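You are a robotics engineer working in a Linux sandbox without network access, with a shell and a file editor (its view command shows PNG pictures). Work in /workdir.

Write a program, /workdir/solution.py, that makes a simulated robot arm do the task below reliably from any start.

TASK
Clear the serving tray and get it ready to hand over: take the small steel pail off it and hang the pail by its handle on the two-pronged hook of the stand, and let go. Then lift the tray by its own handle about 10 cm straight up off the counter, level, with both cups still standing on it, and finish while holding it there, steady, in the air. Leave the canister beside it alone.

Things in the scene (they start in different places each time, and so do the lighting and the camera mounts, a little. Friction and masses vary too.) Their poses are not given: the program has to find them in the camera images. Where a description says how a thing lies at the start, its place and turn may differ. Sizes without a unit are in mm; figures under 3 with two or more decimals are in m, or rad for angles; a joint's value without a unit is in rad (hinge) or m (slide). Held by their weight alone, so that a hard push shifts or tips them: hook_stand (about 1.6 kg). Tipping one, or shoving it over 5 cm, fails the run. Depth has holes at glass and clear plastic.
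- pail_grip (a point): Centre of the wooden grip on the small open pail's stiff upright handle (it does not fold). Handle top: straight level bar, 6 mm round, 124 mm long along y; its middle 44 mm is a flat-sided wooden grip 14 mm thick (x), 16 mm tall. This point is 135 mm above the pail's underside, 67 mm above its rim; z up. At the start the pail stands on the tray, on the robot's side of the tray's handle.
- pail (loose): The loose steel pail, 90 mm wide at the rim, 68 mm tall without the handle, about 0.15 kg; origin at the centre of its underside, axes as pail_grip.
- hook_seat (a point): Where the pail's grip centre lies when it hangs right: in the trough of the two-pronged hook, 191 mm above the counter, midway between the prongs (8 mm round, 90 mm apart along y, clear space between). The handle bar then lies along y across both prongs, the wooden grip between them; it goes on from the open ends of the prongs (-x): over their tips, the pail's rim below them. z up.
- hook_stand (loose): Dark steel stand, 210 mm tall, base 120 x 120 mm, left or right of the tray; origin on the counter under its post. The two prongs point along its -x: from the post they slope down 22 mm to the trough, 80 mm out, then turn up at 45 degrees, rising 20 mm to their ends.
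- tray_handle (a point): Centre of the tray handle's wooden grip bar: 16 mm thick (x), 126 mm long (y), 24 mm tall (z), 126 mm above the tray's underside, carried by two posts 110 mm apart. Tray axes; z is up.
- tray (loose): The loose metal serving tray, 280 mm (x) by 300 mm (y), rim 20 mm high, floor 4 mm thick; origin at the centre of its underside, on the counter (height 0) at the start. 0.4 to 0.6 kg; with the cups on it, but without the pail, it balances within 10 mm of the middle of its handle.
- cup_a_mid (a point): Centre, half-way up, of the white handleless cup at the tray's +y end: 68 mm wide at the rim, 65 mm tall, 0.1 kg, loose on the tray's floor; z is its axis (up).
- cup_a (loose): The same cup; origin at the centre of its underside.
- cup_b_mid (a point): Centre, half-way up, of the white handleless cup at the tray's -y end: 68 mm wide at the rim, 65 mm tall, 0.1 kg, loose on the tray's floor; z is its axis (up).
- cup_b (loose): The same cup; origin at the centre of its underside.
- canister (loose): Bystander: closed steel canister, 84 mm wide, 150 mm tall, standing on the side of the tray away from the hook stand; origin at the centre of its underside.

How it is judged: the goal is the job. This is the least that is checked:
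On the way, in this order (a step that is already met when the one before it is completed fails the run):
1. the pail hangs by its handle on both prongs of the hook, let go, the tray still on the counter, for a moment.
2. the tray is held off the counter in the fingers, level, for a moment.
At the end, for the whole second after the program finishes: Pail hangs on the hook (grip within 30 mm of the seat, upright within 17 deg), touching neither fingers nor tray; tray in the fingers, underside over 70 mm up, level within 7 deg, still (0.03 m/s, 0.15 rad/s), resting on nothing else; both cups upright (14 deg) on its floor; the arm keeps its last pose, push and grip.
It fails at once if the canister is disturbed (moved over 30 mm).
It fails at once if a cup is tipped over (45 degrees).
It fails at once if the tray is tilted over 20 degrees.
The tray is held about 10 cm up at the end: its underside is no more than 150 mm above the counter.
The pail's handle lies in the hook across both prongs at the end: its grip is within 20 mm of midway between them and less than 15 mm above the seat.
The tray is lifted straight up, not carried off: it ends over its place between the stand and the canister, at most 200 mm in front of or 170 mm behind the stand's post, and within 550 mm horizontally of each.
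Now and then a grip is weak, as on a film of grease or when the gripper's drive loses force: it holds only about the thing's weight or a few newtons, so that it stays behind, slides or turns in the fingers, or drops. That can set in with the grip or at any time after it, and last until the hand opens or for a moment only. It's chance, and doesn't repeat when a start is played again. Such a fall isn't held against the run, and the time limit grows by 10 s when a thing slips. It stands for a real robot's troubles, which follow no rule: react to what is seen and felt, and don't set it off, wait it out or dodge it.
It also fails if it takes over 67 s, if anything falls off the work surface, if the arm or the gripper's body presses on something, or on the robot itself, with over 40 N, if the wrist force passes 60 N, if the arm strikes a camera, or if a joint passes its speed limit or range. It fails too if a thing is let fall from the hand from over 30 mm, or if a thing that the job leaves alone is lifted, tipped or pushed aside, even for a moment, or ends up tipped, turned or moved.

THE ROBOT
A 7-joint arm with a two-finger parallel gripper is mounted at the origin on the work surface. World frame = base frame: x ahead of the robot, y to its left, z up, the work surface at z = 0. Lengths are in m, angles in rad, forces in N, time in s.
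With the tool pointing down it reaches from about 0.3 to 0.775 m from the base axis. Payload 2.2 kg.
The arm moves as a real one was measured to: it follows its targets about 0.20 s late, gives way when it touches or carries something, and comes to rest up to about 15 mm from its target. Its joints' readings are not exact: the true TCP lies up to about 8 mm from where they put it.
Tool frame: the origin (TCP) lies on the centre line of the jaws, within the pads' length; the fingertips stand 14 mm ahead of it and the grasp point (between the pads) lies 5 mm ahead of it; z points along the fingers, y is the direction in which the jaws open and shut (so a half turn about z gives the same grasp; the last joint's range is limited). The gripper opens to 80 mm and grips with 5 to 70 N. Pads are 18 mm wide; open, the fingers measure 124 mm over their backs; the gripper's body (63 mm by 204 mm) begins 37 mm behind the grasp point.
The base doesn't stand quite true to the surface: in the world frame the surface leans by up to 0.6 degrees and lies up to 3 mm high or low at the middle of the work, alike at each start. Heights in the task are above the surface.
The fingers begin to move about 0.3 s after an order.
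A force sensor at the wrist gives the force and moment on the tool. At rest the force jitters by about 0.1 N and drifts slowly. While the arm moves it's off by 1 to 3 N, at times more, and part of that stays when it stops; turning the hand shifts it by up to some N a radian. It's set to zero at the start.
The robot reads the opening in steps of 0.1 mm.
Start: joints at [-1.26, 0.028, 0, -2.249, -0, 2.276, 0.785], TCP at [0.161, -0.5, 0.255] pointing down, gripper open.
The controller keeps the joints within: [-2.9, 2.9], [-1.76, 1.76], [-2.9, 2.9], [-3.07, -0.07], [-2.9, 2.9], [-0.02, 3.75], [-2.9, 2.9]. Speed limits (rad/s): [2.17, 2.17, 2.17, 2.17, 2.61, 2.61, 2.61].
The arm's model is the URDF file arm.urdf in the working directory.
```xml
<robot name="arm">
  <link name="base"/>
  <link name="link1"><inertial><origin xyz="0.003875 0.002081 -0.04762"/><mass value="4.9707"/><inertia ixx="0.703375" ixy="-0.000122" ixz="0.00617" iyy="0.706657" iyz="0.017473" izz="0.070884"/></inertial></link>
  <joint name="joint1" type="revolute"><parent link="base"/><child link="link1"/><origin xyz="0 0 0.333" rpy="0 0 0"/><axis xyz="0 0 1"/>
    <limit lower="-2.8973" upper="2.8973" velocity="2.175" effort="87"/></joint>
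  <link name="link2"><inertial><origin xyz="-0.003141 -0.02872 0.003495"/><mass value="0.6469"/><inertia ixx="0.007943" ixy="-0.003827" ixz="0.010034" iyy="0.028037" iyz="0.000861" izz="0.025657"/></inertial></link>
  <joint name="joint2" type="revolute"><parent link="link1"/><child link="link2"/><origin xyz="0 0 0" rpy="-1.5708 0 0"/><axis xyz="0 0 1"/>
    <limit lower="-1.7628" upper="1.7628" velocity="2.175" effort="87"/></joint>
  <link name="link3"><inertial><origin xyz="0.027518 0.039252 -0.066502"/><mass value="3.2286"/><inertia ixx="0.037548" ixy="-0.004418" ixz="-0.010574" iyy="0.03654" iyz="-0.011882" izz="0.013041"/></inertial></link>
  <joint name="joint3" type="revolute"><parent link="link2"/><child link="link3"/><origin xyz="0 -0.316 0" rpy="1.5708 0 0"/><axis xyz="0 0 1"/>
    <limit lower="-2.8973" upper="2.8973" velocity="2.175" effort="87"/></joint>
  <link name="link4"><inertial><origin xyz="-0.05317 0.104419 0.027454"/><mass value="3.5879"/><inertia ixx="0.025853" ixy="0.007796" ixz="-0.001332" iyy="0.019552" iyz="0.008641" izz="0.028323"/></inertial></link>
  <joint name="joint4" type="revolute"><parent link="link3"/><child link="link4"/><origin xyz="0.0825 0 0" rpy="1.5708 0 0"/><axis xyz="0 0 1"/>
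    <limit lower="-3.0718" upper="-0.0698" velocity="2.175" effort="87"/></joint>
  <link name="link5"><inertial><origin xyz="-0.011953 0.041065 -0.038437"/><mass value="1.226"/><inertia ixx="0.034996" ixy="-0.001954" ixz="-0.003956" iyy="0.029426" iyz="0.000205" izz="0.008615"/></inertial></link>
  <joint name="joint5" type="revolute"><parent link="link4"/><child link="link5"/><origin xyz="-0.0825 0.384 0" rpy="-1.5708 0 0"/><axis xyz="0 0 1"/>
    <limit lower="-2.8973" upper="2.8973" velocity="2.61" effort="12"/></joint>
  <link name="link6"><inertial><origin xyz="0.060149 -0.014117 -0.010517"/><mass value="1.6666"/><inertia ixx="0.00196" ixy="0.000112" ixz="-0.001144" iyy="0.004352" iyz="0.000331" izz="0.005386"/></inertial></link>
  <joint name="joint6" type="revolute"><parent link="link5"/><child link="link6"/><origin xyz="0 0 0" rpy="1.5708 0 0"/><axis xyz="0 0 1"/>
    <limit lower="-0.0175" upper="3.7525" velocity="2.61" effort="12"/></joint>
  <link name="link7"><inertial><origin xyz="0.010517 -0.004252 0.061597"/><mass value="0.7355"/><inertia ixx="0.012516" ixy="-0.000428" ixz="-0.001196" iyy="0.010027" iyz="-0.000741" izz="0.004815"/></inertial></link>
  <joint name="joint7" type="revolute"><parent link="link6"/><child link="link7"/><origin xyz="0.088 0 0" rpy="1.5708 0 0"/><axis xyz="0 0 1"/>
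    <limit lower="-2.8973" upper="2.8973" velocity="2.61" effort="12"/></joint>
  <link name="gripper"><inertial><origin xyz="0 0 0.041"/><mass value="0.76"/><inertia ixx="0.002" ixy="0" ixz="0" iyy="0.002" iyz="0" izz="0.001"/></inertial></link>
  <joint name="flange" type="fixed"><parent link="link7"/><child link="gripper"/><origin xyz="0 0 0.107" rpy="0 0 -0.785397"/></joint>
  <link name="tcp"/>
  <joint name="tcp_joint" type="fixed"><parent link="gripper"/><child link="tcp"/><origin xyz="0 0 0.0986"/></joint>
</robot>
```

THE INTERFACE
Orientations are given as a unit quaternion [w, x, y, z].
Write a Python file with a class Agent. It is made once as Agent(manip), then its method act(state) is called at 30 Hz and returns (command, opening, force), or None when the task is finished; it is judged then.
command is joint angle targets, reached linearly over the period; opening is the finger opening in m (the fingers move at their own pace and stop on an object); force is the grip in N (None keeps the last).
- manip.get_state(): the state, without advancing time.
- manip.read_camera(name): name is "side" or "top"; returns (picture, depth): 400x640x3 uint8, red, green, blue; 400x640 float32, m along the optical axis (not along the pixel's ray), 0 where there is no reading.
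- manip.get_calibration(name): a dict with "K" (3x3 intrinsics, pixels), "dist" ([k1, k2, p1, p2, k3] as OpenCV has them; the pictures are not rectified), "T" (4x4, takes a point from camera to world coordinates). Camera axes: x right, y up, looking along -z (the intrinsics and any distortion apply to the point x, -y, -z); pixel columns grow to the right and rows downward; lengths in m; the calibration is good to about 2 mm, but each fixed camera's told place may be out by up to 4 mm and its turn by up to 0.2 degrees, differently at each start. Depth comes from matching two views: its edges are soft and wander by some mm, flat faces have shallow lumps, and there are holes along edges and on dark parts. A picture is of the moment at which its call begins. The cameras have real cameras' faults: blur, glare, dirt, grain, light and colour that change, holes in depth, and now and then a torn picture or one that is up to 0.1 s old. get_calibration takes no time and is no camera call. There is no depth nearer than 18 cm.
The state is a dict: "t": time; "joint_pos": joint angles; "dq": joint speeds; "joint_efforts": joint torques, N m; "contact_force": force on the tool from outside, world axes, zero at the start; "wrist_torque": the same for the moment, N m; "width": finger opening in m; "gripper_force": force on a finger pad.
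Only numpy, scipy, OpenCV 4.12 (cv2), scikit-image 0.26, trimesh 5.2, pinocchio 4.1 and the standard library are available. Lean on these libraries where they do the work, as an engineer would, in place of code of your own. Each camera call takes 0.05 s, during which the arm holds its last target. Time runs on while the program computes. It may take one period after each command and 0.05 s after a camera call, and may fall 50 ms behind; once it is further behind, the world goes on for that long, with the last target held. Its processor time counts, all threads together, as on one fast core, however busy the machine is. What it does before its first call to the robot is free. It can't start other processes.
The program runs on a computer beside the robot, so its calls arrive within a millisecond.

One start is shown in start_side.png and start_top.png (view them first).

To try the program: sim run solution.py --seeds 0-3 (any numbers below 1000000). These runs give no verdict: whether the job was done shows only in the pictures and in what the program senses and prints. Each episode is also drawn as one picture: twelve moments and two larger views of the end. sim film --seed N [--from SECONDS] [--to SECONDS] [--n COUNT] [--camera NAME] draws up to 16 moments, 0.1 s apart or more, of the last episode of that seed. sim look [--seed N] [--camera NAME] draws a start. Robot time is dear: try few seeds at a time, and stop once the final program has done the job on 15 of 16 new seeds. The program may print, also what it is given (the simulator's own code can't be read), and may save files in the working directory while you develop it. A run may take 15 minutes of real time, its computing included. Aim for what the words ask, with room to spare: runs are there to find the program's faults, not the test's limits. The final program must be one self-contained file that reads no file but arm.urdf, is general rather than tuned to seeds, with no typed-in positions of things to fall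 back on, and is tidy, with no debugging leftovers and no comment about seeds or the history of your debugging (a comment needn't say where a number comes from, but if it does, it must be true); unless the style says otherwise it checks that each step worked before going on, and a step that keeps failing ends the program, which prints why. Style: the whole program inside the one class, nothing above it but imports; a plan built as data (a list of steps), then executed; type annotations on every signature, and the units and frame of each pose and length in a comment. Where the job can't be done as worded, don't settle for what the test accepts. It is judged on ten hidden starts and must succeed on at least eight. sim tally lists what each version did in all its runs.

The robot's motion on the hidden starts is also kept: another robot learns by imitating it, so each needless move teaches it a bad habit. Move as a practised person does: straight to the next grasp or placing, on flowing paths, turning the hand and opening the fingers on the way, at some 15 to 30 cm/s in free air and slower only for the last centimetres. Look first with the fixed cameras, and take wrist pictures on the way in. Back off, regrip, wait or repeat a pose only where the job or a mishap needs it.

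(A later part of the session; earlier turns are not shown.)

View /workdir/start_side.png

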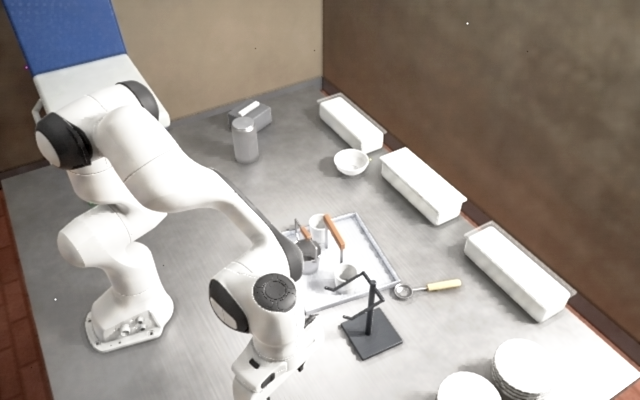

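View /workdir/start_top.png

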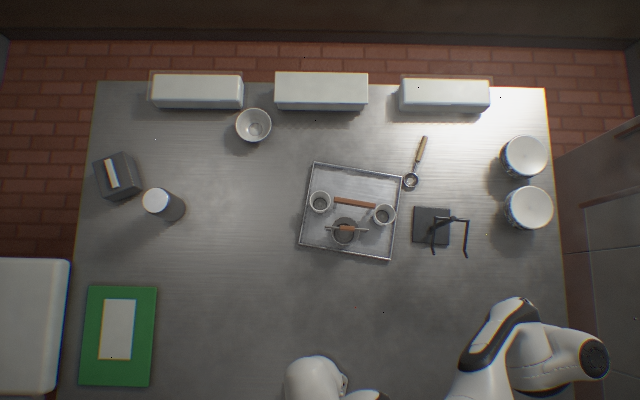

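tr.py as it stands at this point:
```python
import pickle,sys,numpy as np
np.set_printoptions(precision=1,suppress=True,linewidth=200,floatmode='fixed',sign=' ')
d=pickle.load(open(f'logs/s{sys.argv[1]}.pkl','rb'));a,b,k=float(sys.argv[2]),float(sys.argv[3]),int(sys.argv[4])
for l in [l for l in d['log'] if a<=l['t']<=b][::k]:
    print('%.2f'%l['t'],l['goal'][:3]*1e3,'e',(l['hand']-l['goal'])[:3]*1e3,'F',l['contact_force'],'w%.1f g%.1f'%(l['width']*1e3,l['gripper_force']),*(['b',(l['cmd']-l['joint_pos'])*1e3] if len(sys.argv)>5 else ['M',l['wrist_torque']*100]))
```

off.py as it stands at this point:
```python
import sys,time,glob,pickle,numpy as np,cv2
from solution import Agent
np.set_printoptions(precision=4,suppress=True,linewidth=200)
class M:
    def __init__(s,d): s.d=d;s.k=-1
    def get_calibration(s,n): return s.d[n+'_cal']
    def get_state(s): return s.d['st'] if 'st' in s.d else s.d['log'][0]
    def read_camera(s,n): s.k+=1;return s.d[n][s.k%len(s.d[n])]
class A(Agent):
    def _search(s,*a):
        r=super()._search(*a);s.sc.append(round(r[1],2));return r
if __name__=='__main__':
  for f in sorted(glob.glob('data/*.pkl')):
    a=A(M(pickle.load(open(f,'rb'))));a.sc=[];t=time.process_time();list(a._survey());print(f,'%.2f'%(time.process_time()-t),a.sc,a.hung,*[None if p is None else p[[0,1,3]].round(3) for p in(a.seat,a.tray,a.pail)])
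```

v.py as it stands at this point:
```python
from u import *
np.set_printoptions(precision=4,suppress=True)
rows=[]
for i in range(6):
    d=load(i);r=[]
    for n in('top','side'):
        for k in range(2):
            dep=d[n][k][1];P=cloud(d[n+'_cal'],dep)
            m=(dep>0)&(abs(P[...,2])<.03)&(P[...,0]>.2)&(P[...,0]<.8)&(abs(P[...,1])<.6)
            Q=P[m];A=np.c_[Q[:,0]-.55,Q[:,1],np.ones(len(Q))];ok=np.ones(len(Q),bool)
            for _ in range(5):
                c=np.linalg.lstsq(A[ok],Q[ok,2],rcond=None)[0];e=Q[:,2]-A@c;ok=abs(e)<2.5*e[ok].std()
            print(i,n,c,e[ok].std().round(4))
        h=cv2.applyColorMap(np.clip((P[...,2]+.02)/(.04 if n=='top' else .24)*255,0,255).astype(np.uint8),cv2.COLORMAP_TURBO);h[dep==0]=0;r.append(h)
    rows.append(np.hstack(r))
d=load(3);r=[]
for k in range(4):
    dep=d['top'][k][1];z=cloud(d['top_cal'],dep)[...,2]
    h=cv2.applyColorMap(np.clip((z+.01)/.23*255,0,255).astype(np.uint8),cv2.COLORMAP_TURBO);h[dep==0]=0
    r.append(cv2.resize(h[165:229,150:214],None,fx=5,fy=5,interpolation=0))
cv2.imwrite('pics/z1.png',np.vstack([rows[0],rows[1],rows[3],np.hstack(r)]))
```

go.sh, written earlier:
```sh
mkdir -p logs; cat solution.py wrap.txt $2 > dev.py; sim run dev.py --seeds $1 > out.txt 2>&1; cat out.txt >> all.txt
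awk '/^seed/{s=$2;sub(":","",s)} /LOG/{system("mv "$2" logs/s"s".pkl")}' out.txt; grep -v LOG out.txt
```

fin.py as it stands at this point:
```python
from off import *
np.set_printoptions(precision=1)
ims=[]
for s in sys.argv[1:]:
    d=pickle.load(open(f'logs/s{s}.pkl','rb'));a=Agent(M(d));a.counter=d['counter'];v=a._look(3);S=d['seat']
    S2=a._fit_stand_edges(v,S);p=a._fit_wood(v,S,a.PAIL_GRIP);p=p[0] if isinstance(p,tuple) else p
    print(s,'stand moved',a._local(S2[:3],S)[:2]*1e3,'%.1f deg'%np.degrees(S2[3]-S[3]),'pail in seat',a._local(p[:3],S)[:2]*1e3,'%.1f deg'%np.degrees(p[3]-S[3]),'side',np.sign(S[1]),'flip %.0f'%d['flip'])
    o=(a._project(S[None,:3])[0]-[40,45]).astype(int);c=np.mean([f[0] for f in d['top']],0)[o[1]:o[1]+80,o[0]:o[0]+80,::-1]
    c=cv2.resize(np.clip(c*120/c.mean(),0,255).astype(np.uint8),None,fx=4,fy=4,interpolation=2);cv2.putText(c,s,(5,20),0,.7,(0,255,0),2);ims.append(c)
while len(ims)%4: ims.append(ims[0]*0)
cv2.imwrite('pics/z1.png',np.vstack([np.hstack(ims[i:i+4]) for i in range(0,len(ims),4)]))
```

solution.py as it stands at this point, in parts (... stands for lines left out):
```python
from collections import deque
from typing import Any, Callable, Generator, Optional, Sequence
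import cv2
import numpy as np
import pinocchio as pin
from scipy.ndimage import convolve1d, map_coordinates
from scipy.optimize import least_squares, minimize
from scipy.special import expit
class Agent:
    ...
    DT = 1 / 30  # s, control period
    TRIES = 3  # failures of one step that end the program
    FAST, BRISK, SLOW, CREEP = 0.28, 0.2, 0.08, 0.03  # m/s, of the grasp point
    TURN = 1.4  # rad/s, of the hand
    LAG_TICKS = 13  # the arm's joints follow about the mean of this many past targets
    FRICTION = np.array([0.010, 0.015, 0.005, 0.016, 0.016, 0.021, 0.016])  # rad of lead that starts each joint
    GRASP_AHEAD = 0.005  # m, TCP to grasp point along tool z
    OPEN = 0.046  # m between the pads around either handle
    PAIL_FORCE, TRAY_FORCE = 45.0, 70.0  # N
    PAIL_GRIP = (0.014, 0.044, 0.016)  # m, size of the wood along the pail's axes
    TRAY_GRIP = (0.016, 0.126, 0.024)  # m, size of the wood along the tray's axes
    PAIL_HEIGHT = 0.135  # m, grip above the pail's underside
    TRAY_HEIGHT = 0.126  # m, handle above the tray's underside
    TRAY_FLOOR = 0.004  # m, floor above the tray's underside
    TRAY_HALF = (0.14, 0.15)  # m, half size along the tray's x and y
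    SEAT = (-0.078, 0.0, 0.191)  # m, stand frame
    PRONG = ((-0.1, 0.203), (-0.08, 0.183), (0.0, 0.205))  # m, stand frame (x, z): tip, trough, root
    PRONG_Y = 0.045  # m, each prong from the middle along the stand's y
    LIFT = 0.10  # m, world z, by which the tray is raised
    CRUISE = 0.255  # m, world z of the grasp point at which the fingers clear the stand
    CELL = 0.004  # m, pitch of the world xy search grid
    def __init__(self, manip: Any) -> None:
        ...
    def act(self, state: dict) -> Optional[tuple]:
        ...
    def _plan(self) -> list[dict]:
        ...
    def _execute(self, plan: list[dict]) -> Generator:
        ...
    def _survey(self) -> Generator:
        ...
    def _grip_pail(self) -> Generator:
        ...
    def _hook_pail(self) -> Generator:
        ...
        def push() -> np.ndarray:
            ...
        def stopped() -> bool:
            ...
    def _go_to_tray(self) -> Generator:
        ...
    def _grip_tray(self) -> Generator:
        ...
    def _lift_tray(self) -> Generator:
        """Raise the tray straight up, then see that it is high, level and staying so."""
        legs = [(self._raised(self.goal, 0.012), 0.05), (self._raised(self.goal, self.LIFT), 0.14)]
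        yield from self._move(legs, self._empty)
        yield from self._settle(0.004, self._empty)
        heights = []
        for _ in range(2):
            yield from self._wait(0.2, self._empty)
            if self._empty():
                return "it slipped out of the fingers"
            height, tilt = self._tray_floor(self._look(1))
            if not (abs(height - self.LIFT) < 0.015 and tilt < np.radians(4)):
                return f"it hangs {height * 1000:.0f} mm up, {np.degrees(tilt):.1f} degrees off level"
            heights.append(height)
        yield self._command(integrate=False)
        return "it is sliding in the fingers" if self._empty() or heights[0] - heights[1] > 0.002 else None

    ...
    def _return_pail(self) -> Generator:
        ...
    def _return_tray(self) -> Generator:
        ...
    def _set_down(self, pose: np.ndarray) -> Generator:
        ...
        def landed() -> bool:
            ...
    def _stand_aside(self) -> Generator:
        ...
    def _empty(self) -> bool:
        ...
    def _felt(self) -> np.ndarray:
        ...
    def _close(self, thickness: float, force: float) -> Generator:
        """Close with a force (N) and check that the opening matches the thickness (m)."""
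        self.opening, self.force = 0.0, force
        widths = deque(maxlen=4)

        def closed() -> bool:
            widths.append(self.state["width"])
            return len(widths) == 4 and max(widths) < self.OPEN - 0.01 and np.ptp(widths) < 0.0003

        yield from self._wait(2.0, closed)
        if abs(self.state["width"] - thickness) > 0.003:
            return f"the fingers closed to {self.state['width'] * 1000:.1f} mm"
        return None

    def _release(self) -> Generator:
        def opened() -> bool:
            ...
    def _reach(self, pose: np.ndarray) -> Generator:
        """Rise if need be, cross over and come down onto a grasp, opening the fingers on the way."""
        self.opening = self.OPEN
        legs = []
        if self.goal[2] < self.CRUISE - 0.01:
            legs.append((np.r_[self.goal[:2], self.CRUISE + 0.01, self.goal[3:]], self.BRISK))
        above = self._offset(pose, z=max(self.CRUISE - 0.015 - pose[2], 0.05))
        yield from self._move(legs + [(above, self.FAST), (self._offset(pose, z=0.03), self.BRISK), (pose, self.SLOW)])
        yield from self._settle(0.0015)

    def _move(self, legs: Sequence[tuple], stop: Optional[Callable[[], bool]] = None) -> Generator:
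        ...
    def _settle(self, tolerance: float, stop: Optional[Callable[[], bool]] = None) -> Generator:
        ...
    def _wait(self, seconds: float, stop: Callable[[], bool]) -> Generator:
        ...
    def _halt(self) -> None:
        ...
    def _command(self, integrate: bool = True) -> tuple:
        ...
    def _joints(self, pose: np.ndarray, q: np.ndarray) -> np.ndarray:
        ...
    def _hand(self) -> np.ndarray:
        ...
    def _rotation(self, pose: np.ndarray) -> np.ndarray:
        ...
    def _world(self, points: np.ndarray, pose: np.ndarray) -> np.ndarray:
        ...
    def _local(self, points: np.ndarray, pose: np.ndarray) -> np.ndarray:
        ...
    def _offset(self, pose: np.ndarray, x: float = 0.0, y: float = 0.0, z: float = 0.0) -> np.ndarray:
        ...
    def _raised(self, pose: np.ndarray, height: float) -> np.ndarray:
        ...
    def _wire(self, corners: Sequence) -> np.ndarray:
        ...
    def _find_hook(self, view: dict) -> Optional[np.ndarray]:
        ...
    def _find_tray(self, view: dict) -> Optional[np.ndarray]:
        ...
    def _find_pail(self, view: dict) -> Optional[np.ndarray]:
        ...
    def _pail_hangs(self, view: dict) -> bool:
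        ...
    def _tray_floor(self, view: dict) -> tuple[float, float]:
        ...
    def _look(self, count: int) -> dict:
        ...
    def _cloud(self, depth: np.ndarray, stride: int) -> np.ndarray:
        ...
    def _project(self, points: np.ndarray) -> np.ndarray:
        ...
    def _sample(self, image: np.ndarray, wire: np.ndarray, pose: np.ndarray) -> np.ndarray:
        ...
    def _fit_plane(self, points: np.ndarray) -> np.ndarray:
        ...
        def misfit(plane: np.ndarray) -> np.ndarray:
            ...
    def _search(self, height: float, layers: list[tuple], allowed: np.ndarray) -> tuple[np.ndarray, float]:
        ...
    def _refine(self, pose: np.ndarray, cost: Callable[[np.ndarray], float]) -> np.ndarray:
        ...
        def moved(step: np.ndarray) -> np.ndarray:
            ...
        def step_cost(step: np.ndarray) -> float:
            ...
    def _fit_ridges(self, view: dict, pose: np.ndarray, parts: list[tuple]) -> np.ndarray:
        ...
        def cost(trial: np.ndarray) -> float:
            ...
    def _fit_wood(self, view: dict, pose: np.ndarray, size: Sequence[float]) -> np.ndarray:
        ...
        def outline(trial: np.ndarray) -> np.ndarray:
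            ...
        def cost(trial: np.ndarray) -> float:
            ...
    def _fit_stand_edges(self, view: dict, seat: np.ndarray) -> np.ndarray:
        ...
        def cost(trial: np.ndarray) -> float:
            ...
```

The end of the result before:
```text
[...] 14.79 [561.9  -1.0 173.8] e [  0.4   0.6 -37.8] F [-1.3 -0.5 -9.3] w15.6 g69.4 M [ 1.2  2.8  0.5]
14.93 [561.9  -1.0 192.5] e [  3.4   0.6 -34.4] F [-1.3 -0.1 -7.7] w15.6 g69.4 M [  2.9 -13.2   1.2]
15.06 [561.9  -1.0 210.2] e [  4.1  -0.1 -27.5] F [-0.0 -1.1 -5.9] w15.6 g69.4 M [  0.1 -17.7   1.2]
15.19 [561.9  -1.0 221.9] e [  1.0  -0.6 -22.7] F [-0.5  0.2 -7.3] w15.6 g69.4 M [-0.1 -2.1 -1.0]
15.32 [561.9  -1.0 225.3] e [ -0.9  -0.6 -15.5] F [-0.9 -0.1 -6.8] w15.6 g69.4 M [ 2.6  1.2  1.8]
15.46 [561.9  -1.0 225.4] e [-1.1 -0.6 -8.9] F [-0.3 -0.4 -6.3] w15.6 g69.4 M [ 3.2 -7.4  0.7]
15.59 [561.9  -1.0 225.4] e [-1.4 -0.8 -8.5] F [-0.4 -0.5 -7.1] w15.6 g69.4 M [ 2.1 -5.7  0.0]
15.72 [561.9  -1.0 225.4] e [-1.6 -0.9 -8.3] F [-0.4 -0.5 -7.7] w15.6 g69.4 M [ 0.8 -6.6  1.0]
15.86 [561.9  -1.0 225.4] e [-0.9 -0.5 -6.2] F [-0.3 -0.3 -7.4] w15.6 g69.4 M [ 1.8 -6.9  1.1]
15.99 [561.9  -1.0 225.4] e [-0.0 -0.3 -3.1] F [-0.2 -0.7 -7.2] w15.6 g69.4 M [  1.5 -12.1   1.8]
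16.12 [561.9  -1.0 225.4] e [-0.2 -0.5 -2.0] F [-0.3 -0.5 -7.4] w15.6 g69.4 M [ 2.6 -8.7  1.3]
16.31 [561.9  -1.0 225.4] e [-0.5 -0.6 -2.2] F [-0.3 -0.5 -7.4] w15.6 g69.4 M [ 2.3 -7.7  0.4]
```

```bash
cd /workdir; python - <<'E'
s=open('solution.py').read()
s=s.replace("""self.BRISK), (pose, self.SLOW)])
        yield from self._settle(0.0015)
""","""self.BRISK), (pose, self.SLOW)])
""")
s=s.replace('''"""Close with a force (N) and check that the opening matches the thickness (m)."""
''','''"""On arrival, close with a force (N) and check that the opening matches the thickness (m)."""
        yield from self._settle(0.004)
''')
s=s.replace("yield from self._wait(2.0, closed)","""for _ in range(9):  # the hand goes on closing in until the fingers start to move
            yield self._command()
        yield from self._wait(2.0, closed)""")
s=s.replace("self._settle(0.004, self._empty)","self._settle(0.006, self._empty)")
open('solution.py','w').write(s)
E
cat > g.py <<'E'
import pickle,sys,numpy as np
for s in sys.argv[1:]:
    L=pickle.load(open(f'logs/s{s}.pkl','rb'))['log'];o=[];last=0
    for a,l in zip(L,L[1:]):
        g=l['gripper_force']
        if abs(g-last)>5 and abs(g-a['gripper_force'])<2: o.append('%.1f:%.0fN/%.1f'%(l['t'],g,l['width']*1e3));last=g
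    print(s,*o)
E
bash go.sh 4-11 | grep -v drawn; python fin.py {4..11}; python g.py {0..11}
```

View /workdir/pics/z1.png

```text
seed 4: ran (17.09 s, 0.71 s of it while the program computed)
  peaks (forces smoothed over 0.04 s; joint_speed as a share of its limit): {'wrist_N': 8.8, 'joint_speed': 0.45}
  printed:
    closed 4.9 [ 0.2 -0.3  0.8  0.   2.   2.2] w 13.7 g 44.9
    halt 9.1 [ 2.7 -1.8 -1.5]
    closed 13.4 [ 0.6 -0.7  2.7 -1.2 -0.1  1.9] w 15.6 g 69.5
    floor 94.4 mm 0.4 deg
    floor 94.0 mm 0.6 deg
    Done: the pail hangs on the hook and the tray is held up.
seed 5: ran (28.32 s, 1.01 s of it while the program computed)
  peaks (forces smoothed over 0.04 s; joint_speed as a share of its limit): {'wrist_N': 8.6, 'joint_speed': 0.37}
  printed:
    closed 5.0 [-0.2 -0.5  0.6 -2.6  2.2  1.8] w 13.6 g 45.0
    halt 9.3 [3.6 1.1 0.5]
    closed 13.8 [ 0.1  1.   2.5  1.1 -0.4 -0.5] w 15.5 g 69.8
    floor 95.5 mm 0.5 deg
    floor 89.9 mm 1.5 deg
    16.1 s: could not lift and hold the tray: it is sliding in the fingers
    halt 17.8 [ 160.  -376.5  -56.3]
    closed 24.6 [ 0.8 -0.1  1.5 -4.3  0.6  1.5] w 15.5 g 69.7
    floor 92.8 mm 1.5 deg
    floor 93.1 mm 1.5 deg
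    Done: the pail hangs on the hook and the tray is held up.
seed 6: ran (17.85 s, 0.7 s of it while the program computed)
  peaks (forces smoothed over 0.04 s; joint_speed as a share of its limit): {'wrist_N': 9.47, 'joint_speed': 0.3}
  printed:
    closed 5.1 [ 0.6 -1.2  1.8 -4.  -0.1 -0.5] w 13.7 g 44.8
    halt 9.2 [-1.1 -1.3  8.6]
    closed 14.1 [ 1.7  1.4  2.6  0.9 -0.6  2.5] w 15.6 g 69.7
    floor 94.9 mm 0.3 deg
    floor 94.0 mm 0.4 deg
    Done: the pail hangs on the hook and the tray is held up.
seed 7: ran (16.47 s, 0.68 s of it while the program computed)
  peaks (forces smoothed over 0.04 s; joint_speed as a share of its limit): {'wrist_N': 7.38, 'joint_speed': 0.34}
  printed:
    closed 5.3 [-0.3 -0.8  0.3 -0.9  2.2  2.3] w 13.7 g 44.8
    halt 8.8 [4.  0.2 0.6]
    closed 12.7 [ 0.5  0.9  2.3  2.3 -1.4 -2.6] w 15.6 g 69.7
    floor 90.6 mm 0.9 deg
    floor 90.9 mm 1.2 deg
    Done: the pail hangs on the hook and the tray is held up.
seed 8: ran (17.64 s, 0.72 s of it while the program computed)
  peaks (forces smoothed over 0.04 s; joint_speed as a share of its limit): {'wrist_N': 8.15, 'joint_speed': 0.34}
  printed:
    closed 5.0 [-0.4 -0.2  0.7  0.8  1.5  2.6] w 13.7 g 44.9
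    halt 9.3 [ 2.9 -0.9 -0.2]
    closed 13.9 [ 0.8 -0.7  2.5 -3.2 -0.1  3.6] w 15.6 g 69.3
    floor 94.6 mm 1.1 deg
    floor 94.5 mm 0.9 deg
    Done: the pail hangs on the hook and the tray is held up.
seed 9: ran (18.06 s, 0.71 s of it while the program computed)
  peaks (forces smoothed over 0.04 s; joint_speed as a share of its limit): {'wrist_N': 9.12, 'joint_speed': 0.33}
  printed:
    closed 5.1 [-0.4 -0.3  0.6  0.6  1.4  3.1] w 13.7 g 44.9
    halt 9.6 [ 2.5 -1.2  0.7]
    closed 14.3 [ 0.3 -0.7  1.8 -2.2  0.8  3.7] w 15.6 g 69.7
    floor 95.0 mm 0.4 deg
    floor 94.5 mm 0.4 deg
    Done: the pail hangs on the hook and the tray is held up.
seed 10: ran (16.96 s, 0.68 s of it while the program computed)
  peaks (forces smoothed over 0.04 s; joint_speed as a share of its limit): {'wrist_N': 8.93, 'joint_speed': 0.33}
  printed:
    closed 5.2 [ 0.9 -0.7  1.3 -5.4 -0.   2. ] w 13.6 g 44.7
    halt 9.1 [3.4 0.2 0.7]
    closed 13.3 [ 1.1  0.4  3.   1.3  0.6 -2.5] w 15.5 g 69.8
    floor 96.1 mm 1.0 deg
    floor 95.1 mm 1.1 deg
    Done: the pail hangs on the hook and the tray is held up.
seed 11: ran (15.89 s, 0.68 s of it while the program computed)
  peaks (forces smoothed over 0.04 s; joint_speed as a share of its limit): {'wrist_N': 9.45, 'joint_speed': 0.34}
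  printed:
    closed 4.9 [ 0.  -0.4  0.7 -2.1  0.6  2.1] w 13.7 g 44.9
    halt 8.2 [ 0.4 -1.3  7.7]
    closed 12.1 [ 1.   0.3  2.1  1.9 -1.9 -3. ] w 15.6 g 69.9
    floor 94.4 mm 0.9 deg
    floor 94.1 mm 0.9 deg
    Done: the pail hangs on the hook and the tray is held up.
8 run
4 stand moved [0.7 0.5] -0.3 deg pail in seat [-1.5  2.8] 0.8 deg side -1.0 flip -2
5 stand moved [ 0.5 -0.3] -0.1 deg pail in seat [-0.9  3.6] -1.7 deg side 1.0 flip 2
6 stand moved [ 0.1 -0.2] 0.2 deg pail in seat [0. 0.] 0.0 deg side 1.0 flip 2
7 stand moved [ 0.7 -0.2] 0.1 deg pail in seat [0.1 1.4] -0.2 deg side 1.0 flip -2
8 stand moved [ 0.3 -0. ] 0.1 deg pail in seat [ 0.8 -0.3] 0.7 deg side -1.0 flip -2
9 stand moved [0.4 0.1] -0.0 deg pail in seat [-1.7  2.7] 2.0 deg side -1.0 flip -2
10 stand moved [ 2.4 -0.5] 0.2 deg pail in seat [-0.2  2.2] -0.9 deg side 1.0 flip 2
11 stand moved [-0.4  0.5] -0.3 deg pail in seat [ 0.2 -0.5] -1.6 deg side 1.0 flip 2
0 6.4:45N/13.7 10.8:0N/17.1 15.5:70N/15.6
1 5.2:45N/13.7 9.6:0N/17.1 14.4:70N/15.6
2 5.3:45N/13.7 5.5:21N/13.9 9.4:0N/17.2 14.1:70N/15.6
3 5.0:44N/13.8 9.9:0N/17.2 15.2:69N/15.6
4 4.9:45N/13.7 9.5:0N/17.1 13.3:70N/15.6
5 4.9:45N/13.6 9.7:0N/17.0 13.8:70N/15.5 18.2:0N/21.8 24.5:70N/15.5
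6 5.1:45N/13.7 9.6:0N/17.1 14.1:70N/15.6
7 5.3:45N/13.7 9.2:0N/17.1 12.7:70N/15.6 12.9:39N/15.8 13.3:70N/15.6
8 4.9:45N/13.7 9.7:0N/17.1 13.9:69N/15.6
9 5.1:45N/13.7 10.0:0N/17.1 14.2:70N/15.6
10 5.2:45N/13.6 9.5:0N/17.0 13.2:70N/15.5
11 4.8:45N/13.7 8.5:0N/17.1 12.1:70N/15.6
```

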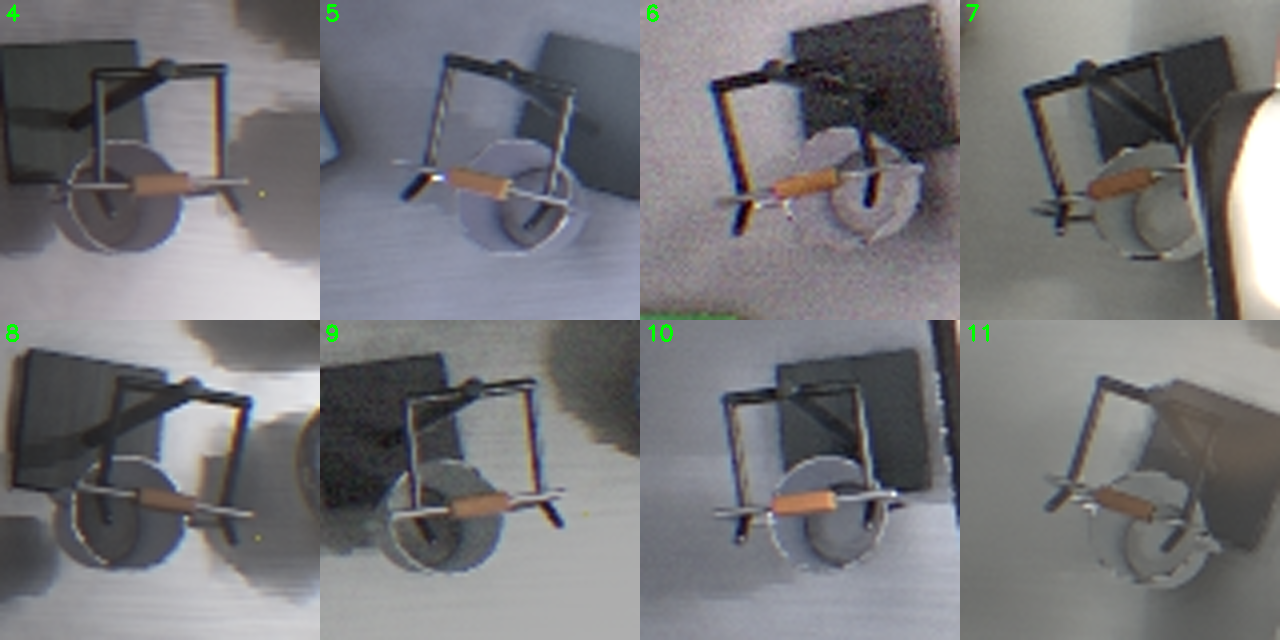

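```bash
cd /workdir; python tr.py 5 14 18.4 3; echo; python tr.py 6 8.8 9.8 2; echo; python tr.py 11 7.8 8.8 2; echo; python tr.py 7 12.7 14 2
cat > v.py <<'E'
from off import *
d=pickle.load(open('logs/s5.pkl','rb'));a=Agent(M(d));r=[]
for t,n,(im,dep) in d['frames']:
    if 15<t<17 or t>26.5:
        z=a.eye[2]+a.rays[...,2]*dep;h=cv2.applyColorMap(np.clip((z+.02)/.16*255,0,255).astype(np.uint8),cv2.COLORMAP_TURBO);h[dep==0]=0
        r.append(cv2.resize(np.vstack([im[120:280,240:400,::-1],h[120:280,240:400]]),None,fx=3,fy=3,interpolation=0))
cv2.imwrite('pics/z1.png',np.hstack(r))
E
python v.py
```

View /workdir/pics/z1.png

```text
14.00 [528.4  -7.5 119.1] e [ 0.1  1.0  0.5] F [ 0.4 -4.2 -0.2] w15.5 g69.8 M [-22.4  -8.9  17.2]
14.10 [528.4  -7.5 122.7] e [ 0.1  1.0 -3.1] F [ 0.3 -4.1 -0.2] w15.5 g69.8 M [-21.7  -8.5  18.3]
14.20 [528.4  -7.5 129.2] e [ 0.1  1.0 -9.5] F [ 0.6 -3.8 -2.1] w15.5 g69.8 M [-15.1 -14.1  17.8]
14.30 [528.4  -7.5 139.0] e [  0.1   0.8 -19.2] F [ 0.7 -4.1 -6.2] w15.5 g69.8 M [-27.5 -16.7  17.7]
14.40 [528.4  -7.5 151.7] e [  0.0  -0.1 -30.6] F [ 0.6 -4.5 -7.9] w15.5 g69.8 M [-26.9   3.1  17.2]
14.50 [528.4  -7.5 165.6] e [  1.0  -1.0 -37.2] F [ 0.1 -4.7 -8.7] w15.5 g69.8 M [-33.8   8.7  16.4]
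14.60 [528.4  -7.5 179.6] e [  4.1  -1.2 -35.8] F [ 1.3 -5.1 -8.5] w15.5 g69.8 M [-28.6 -13.1  16.5]
14.70 [528.4  -7.5 193.4] e [  5.6  -0.3 -30.7] F [ 1.3 -3.7 -6.2] w15.5 g69.8 M [-24.6 -17.0  15.9]
14.80 [528.4  -7.5 205.6] e [  4.9   0.7 -26.1] F [ 0.6 -4.9 -6.2] w15.5 g69.8 M [-30.2  -6.4  16.2]
14.90 [528.4  -7.5 213.6] e [  2.7   1.0 -21.8] F [ 0.4 -4.8 -7.0] w15.5 g69.8 M [-27.2  -1.8  16.8]
15.00 [528.4  -7.5 216.7] e [  0.7   0.7 -16.2] F [ 0.9 -3.9 -6.5] w15.5 g69.8 M [-29.1   3.6  16.7]
15.10 [528.4  -7.5 217.2] e [ -0.1   0.4 -10.1] F [ 0.8 -3.9 -6.2] w15.5 g69.8 M [-34.0  -8.2  15.4]
15.20 [528.4  -7.5 217.2] e [-0.8  0.5 -7.4] F [-0.1 -4.4 -6.1] w15.5 g69.8 M [-30.5   5.6  15.7]
15.30 [528.4  -7.5 217.2] e [-0.9  0.9 -7.4] F [ 0.5 -4.5 -6.8] w15.5 g69.8 M [-28.0  -6.1  16.4]
15.40 [528.4  -7.5 217.2] e [-0.9  1.1 -7.4] F [ 0.6 -4.3 -7.2] w15.5 g69.8 M [-29.7  -4.6  17.5]
15.50 [528.4  -7.5 217.2] e [-0.8  0.9 -6.7] F [ 0.2 -4.5 -7.3] w15.5 g69.8 M [-30.7  -2.3  16.4]
15.60 [528.4  -7.5 217.2] e [-0.4  0.5 -4.9] F [ 0.5 -4.1 -7.4] w15.5 g69.8 M [-30.5  -4.4  17.2]
15.70 [528.4  -7.5 217.2] e [ 0.0  0.3 -2.9] F [ 0.8 -4.7 -7.0] w15.5 g69.8 M [-31.8  -7.1  16.4]
15.85 [528.4  -7.5 217.2] e [-0.0  0.5 -2.2] F [ 0.7 -4.5 -6.9] w15.5 g69.8 M [-29.9  -4.2  18.0]
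15.95 [528.4  -7.5 217.2] e [-0.2  0.7 -2.3] F [ 0.4 -4.3 -7.0] w15.5 g69.8 M [-28.9  -4.3  16.3]
16.10 [528.4  -7.5 217.0] e [-0.5  0.7 -2.2] F [ 0.8 -4.6 -6.2] w15.6 g70.0 M [-35.8 -12.4  13.5]
16.20 [528.4  -7.5 215.0] e [-0.5  0.6 -0.2] F [ 0.7 -4.4 -7.2] w15.6 g70.0 M [-31.6 -12.3  17.5]
16.30 [528.4  -7.5 208.4] e [-0.7  0.6  6.1] F [ 1.3 -4.5 -6.1] w15.6 g70.0 M [-30.0 -17.4  18.4]
16.40 [528.4  -7.5 196.7] e [-2.4  0.5 14.7] F [ 0.9 -4.9 -6.1] w15.6 g70.0 M [-29.4 -16.2  16.9]
16.50 [528.4  -7.5 182.2] e [-4.6  0.3 22.4] F [ 0.4 -4.2 -5.9] w15.6 g70.0 M [-31.3   2.2  18.3]
16.60 [528.4  -7.5 167.3] e [-4.5  0.1 27.2] F [ 0.7 -4.0 -7.4] w15.6 g70.0 M [-30.7  -6.9  16.7]
16.70 [528.4  -7.5 154.0] e [-3.2  0.2 28.0] F [ 0.9 -4.7 -6.5] w15.6 g70.0 M [-31.5 -13.3  16.1]
16.80 [528.4  -7.5 143.9] e [-2.5  0.4 24.3] F [-0.6 -4.1 -6.4] w15.6 g70.0 M [-29.6  -9.4  17.6]
16.90 [528.4  -7.5 137.0] e [-1.8  0.6 18.0] F [ 0.8 -4.5 -7.7] w15.6 g70.0 M [-28.7  -5.0  16.0]
17.00 [528.4  -7.5 131.8] e [-0.5  0.5 13.1] F [ 1.3 -4.0 -6.7] w15.6 g70.0 M [-31.3  -7.8  18.2]
17.10 [528.4  -7.5 126.9] e [  0.6   0.4  11.3] F [ 1.1 -4.4 -7.2] w15.6 g70.0 M [-32.9  -9.4  16.6]
17.20 [528.4  -7.5 122.7] e [  1.0   0.3  11.0] F [ 0.9 -4.5 -7.1] w15.6 g70.0 M [-30.7  -5.9  17.2]
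17.30 [528.4  -7.5 120.2] e [ 1.3  0.4  9.6] F [ 0.5 -4.4 -4.9] w15.6 g70.0 M [-43.1  -8.8  14.7]
17.40 [528.4  -7.5 119.3] e [ 2.8  0.3  8.2] F [-0.1 -4.1 -2.7] w15.6 g70.1 M [-57.6 -41.7  13.4]
17.50 [528.4  -7.5 119.2] e [ 3.6  0.2  7.7] F [-0.0 -4.1 -2.9] w15.6 g70.2 M [-52.8 -43.5  14.1]
17.60 [528.4  -7.5 119.2] e [ 3.6  0.2  7.7] F [ 0.5 -4.3 -2.8] w15.6 g70.2 M [-56.1 -51.7  16.2]
17.70 [528.4  -7.5 119.2] e [ 3.5  0.2  7.6] F [ 0.1 -4.3 -2.7] w15.6 g70.2 M [-55.6 -48.6  15.1]
17.80 [531.8  -7.3 126.7] e [-0.0  0.0 -0.0] F [-0.0 -4.3 -2.1] w15.6 g70.2 M [-54.5 -50.3  15.1]
17.90 [531.8  -7.3 126.7] e [ 0.4 -0.0  0.5] F [ 0.2 -4.9 -4.6] w15.6 g70.1 M [-62.8 -26.1  12.6]
18.00 [531.8  -7.3 126.7] e [ 1.2 -0.1  1.2] F [ 0.9 -4.4 -6.0] w15.6 g70.0 M [-44.7 -20.1  15.3]
18.10 [531.8  -7.3 126.7] e [ 1.3 -0.1  1.3] F [-1.5 -3.9 -2.5] w16.8 g2.2 M [-23.6  44.2  18.4]
18.20 [531.8  -7.3 126.7] e [ 2.6  0.1  3.5] F [ 0.3 -4.5  0.3] w24.9 g0.0 M [-27.8   3.6  15.2]
18.30 [531.8  -7.3 128.1] e [ 3.8  0.1  4.7] F [ 0.2 -4.2  0.0] w34.7 g0.0 M [-29.3  -1.2  15.4]
18.40 [531.8  -7.3 134.6] e [ 3.6  0.1 -0.7] F [ 0.4 -4.3  0.1] w43.7 g0.0 M [-28.5   2.0  15.7]

8.80 [ 363.2  396.3  211.8] e [-10.2  -4.3  12.7] F [-2.4 -5.6 -1.2] w13.7 g44.8 M [-19.4   6.9 -23.7]
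8.87 [ 365.2  396.7  207.6] e [-8.5 -3.1 14.8] F [-2.6 -5.8 -0.5] w13.7 g44.8 M [-17.7   5.1 -23.6]
8.93 [ 366.2  396.9  203.4] e [-6.7 -2.3 15.5] F [-3.0 -5.5 -1.3] w13.7 g44.8 M [-19.2   6.7 -22.6]
9.00 [ 366.5  397.0  199.5] e [-5.1 -1.8 14.6] F [-1.9 -4.9 -0.2] w13.7 g44.8 M [-13.8   1.0 -22.7]
9.07 [ 366.6  397.0  196.2] e [-4.8 -2.2 11.3] F [-2.2 -5.7 -0.7] w13.7 g44.8 M [-19.1   4.6 -22.1]
9.13 [ 366.6  397.0  193.7] e [-5.4 -2.9  6.3] F [-3.2 -5.9 -1.5] w13.7 g44.8 M [-19.3  11.9 -21.3]
9.20 [ 366.6  397.0  191.5] e [-5.0 -2.8  2.1] F [-1.0 -6.1  2.0] w13.7 g44.8 M [-27.9 -26.3 -19.0]
9.27 [ 362.8  394.9  192.1] e [ 1.6  0.7 -0.5] F [-1.4 -5.9 -1.1] w13.7 g44.8 M [-22.0 -18.3 -23.1]
9.33 [ 362.8  394.9  192.1] e [ 2.9  0.9 -1.0] F [-2.2 -6.1 -1.9] w13.7 g44.8 M [-21.9   4.4 -23.0]
9.40 [ 362.8  394.9  192.1] e [ 2.7  0.7 -1.1] F [-2.1 -5.7 -1.0] w13.7 g44.8 M [-11.8  -2.6 -20.8]
9.47 [ 362.8  394.9  192.1] e [ 2.5  0.5 -1.2] F [-1.7 -5.6 -0.5] w13.7 g44.8 M [-17.2 -15.1 -16.3]
9.53 [ 362.8  394.9  192.1] e [ 2.5  0.5 -1.2] F [-1.7 -5.6 -0.2] w13.7 g44.8 M [-16.1 -15.3 -18.8]
9.60 [ 362.8  394.9  192.1] e [ 2.5  0.5 -1.3] F [-1.9 -5.8 -0.4] w17.1 g0.3 M [-13.6  -6.2 -21.7]
9.67 [ 362.8  394.9  192.1] e [ 2.5  0.5 -1.3] F [-1.9 -5.9 -0.5] w22.9 g0.3 M [-16.1  -4.2 -22.5]
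9.73 [ 362.8  394.9  192.3] e [ 2.4  0.5 -1.5] F [-2.9 -5.9 -0.1] w29.4 g0.0 M [-21.0   8.4 -23.4]
9.80 [ 362.8  394.9  193.6] e [ 2.4  0.5 -2.7] F [-2.6 -6.0  0.1] w36.0 g0.0 M [-18.6   9.2 -22.9]

7.81 [ 558.0  280.6  218.2] e [-8.6  1.1 13.9] F [ 2.0  2.6 -0.4] w13.7 g44.8 M [-0.9 -1.9 -0.6]
7.88 [ 558.9  280.3  214.0] e [-5.8 -0.1 15.2] F [ 1.4  1.9 -0.5] w13.7 g44.8 M [-3.9  0.1 -1.5]
7.94 [ 559.3  280.2  210.1] e [-3.7 -1.0 14.6] F [ 1.4  2.8 -0.5] w13.7 g44.9 M [ -3.1 -11.0  -0.1]
8.01 [ 559.3  280.2  206.9] e [-3.9 -1.5 11.1] F [ 1.2  2.8 -0.8] w13.7 g44.8 M [-1.5 -0.5  0.2]
8.07 [ 559.3  280.2  204.4] e [-4.8 -1.5  5.6] F [ 0.6  2.0 -1.9] w13.7 g44.8 M [-3.5  5.6 -2.8]
8.14 [ 559.3  280.2  202.2] e [-4.1 -0.9  1.3] F [ 4.5  1.5  0.9] w13.7 g44.9 M [-28.1 -52.9  -1.2]
8.21 [ 556.5  279.7  202.0] e [ 1.3  0.2 -0.5] F [ 4.1  1.1  1.5] w13.7 g44.9 M [-37.0 -53.2   2.9]
8.28 [ 556.5  279.7  202.0] e [ 2.9  0.2  0.0] F [ 1.6  1.5 -0.6] w13.7 g44.8 M [-9.1  0.3 -3.1]
8.34 [ 556.5  279.7  202.0] e [ 2.5  0.4 -0.1] F [ 2.0  1.9 -0.6] w13.7 g44.9 M [ -9.2 -10.7   2.4]
8.41 [ 556.5  279.7  202.0] e [ 2.3  0.5 -0.1] F [ 2.9  1.7  0.1] w13.7 g44.9 M [-17.7 -31.4   3.2]
8.47 [ 556.5  279.7  202.0] e [ 2.3  0.5 -0.1] F [ 2.8  1.6 -0.1] w13.7 g44.9 M [-18.5 -30.9   3.4]
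8.54 [ 556.5  279.7  202.0] e [ 2.2  0.5 -0.2] F [ 1.7  2.0 -0.8] w17.1 g0.3 M [-4.3 -8.1 -1.6]
8.61 [ 556.5  279.7  202.0] e [ 2.0  0.5 -0.2] F [ 1.6  2.1 -0.6] w22.9 g0.3 M [-4.8 -8.2 -2.9]
8.68 [ 556.5  279.7  202.2] e [ 1.9  0.6 -0.4] F [ 1.8  2.2 -0.7] w29.4 g0.3 M [ -4.4 -10.1  -1.4]
8.74 [ 556.5  279.7  203.4] e [ 1.9  0.6 -1.7] F [ 1.1  2.5  0.1] w36.0 g0.0 M [-0.9  1.5 -2.0]

12.72 [ 521.7  138.6  121.5] e [ 0.5  0.9  2.3] F [ 0.3 -0.4 -1.3] w15.6 g69.7 M [  1.3 -29.9   0.3]
12.78 [ 521.7  138.6  121.8] e [ 0.5  0.9  2.0] F [ 0.2 -0.3 -1.2] w15.6 g69.7 M [  1.5 -30.4   0.7]
12.85 [ 521.7  138.6  122.7] e [ 0.5  0.9  1.1] F [ 0.2 -0.3 -1.3] w15.6 g69.7 M [ -0.2 -30.0  -1.1]
12.92 [ 521.7  138.6  124.4] e [ 0.4  0.9 -0.6] F [ 0.4 -0.3 -0.0] w15.8 g40.2 M [  0.9 -39.5   8.3]
12.98 [ 521.7  138.6  127.1] e [ 0.5  0.9 -3.2] F [ 0.8 -0.1 -0.9] w15.8 g38.4 M [  5.8 -48.7   6.7]
13.05 [ 521.7  138.6  131.0] e [ 0.5  0.9 -7.1] F [ 0.9  0.1 -2.3] w15.8 g38.3 M [  8.9 -51.7   8.3]
13.12 [ 521.7  138.6  136.4] e [  0.5   0.9 -12.5] F [ 0.1 -0.0 -3.6] w15.8 g38.3 M [  6.5 -38.6   9.9]
13.18 [ 521.7  138.6  143.3] e [  0.7   0.8 -18.8] F [-0.4 -0.1 -4.1] w15.8 g38.3 M [  4.7 -25.9   5.8]
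13.25 [ 521.7  138.6  151.5] e [  1.3   0.7 -25.0] F [-0.3  0.0 -4.5] w15.8 g38.3 M [  2.2 -25.0   3.2]
13.32 [ 521.7  138.6  160.6] e [  1.7   0.3 -29.9] F [ 0.5 -1.2 -7.7] w15.6 g69.9 M [ 8.5  9.1 -2.2]
13.38 [ 521.7  138.6  169.9] e [  1.6  -0.3 -33.4] F [-0.5 -1.7 -7.9] w15.6 g69.9 M [-8.0 -0.2 -0.6]
13.45 [ 521.7  138.6  179.2] e [  2.1  -0.5 -34.3] F [ 0.8 -1.0 -7.4] w15.6 g69.9 M [-4.2 -0.2 -2.8]
13.52 [ 521.7  138.6  188.5] e [  3.2  -0.2 -33.3] F [-0.1 -1.2 -7.2] w15.6 g69.9 M [-4.2 -7.0 -0.5]
13.58 [ 521.7  138.6  197.7] e [  4.0   0.5 -31.3] F [ 1.2 -1.1 -7.0] w15.6 g69.9 M [  0.5 -11.7  -1.6]
13.65 [ 521.7  138.6  206.2] e [  4.0   1.2 -29.1] F [ 0.0 -1.3 -6.4] w15.6 g69.9 M [  2.4 -13.7   0.4]
13.72 [ 521.7  138.6  213.2] e [  3.0   1.5 -26.4] F [ 0.0 -0.7 -6.8] w15.6 g69.9 M [  3.4 -10.1  -0.4]
13.78 [ 521.7  138.6  217.9] e [  1.7   1.5 -22.9] F [ 0.2 -0.6 -5.9] w15.6 g69.9 M [ 2.4 -3.5 -0.5]
13.85 [ 521.7  138.6  220.4] e [  0.5   1.1 -18.3] F [ 0.0 -0.3 -6.5] w15.6 g69.9 M [-0.8  1.3  0.2]
13.92 [ 521.7  138.6  221.3] e [ -0.1   0.7 -13.0] F [ 0.4 -0.9 -6.3] w15.6 g69.9 M [-0.8 -4.1  1.2]
13.98 [ 521.7  138.6  221.5] e [-0.4  0.3 -8.5] F [ 0.5 -0.4 -5.6] w15.6 g69.9 M [ -0.5 -13.6   1.8]
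```

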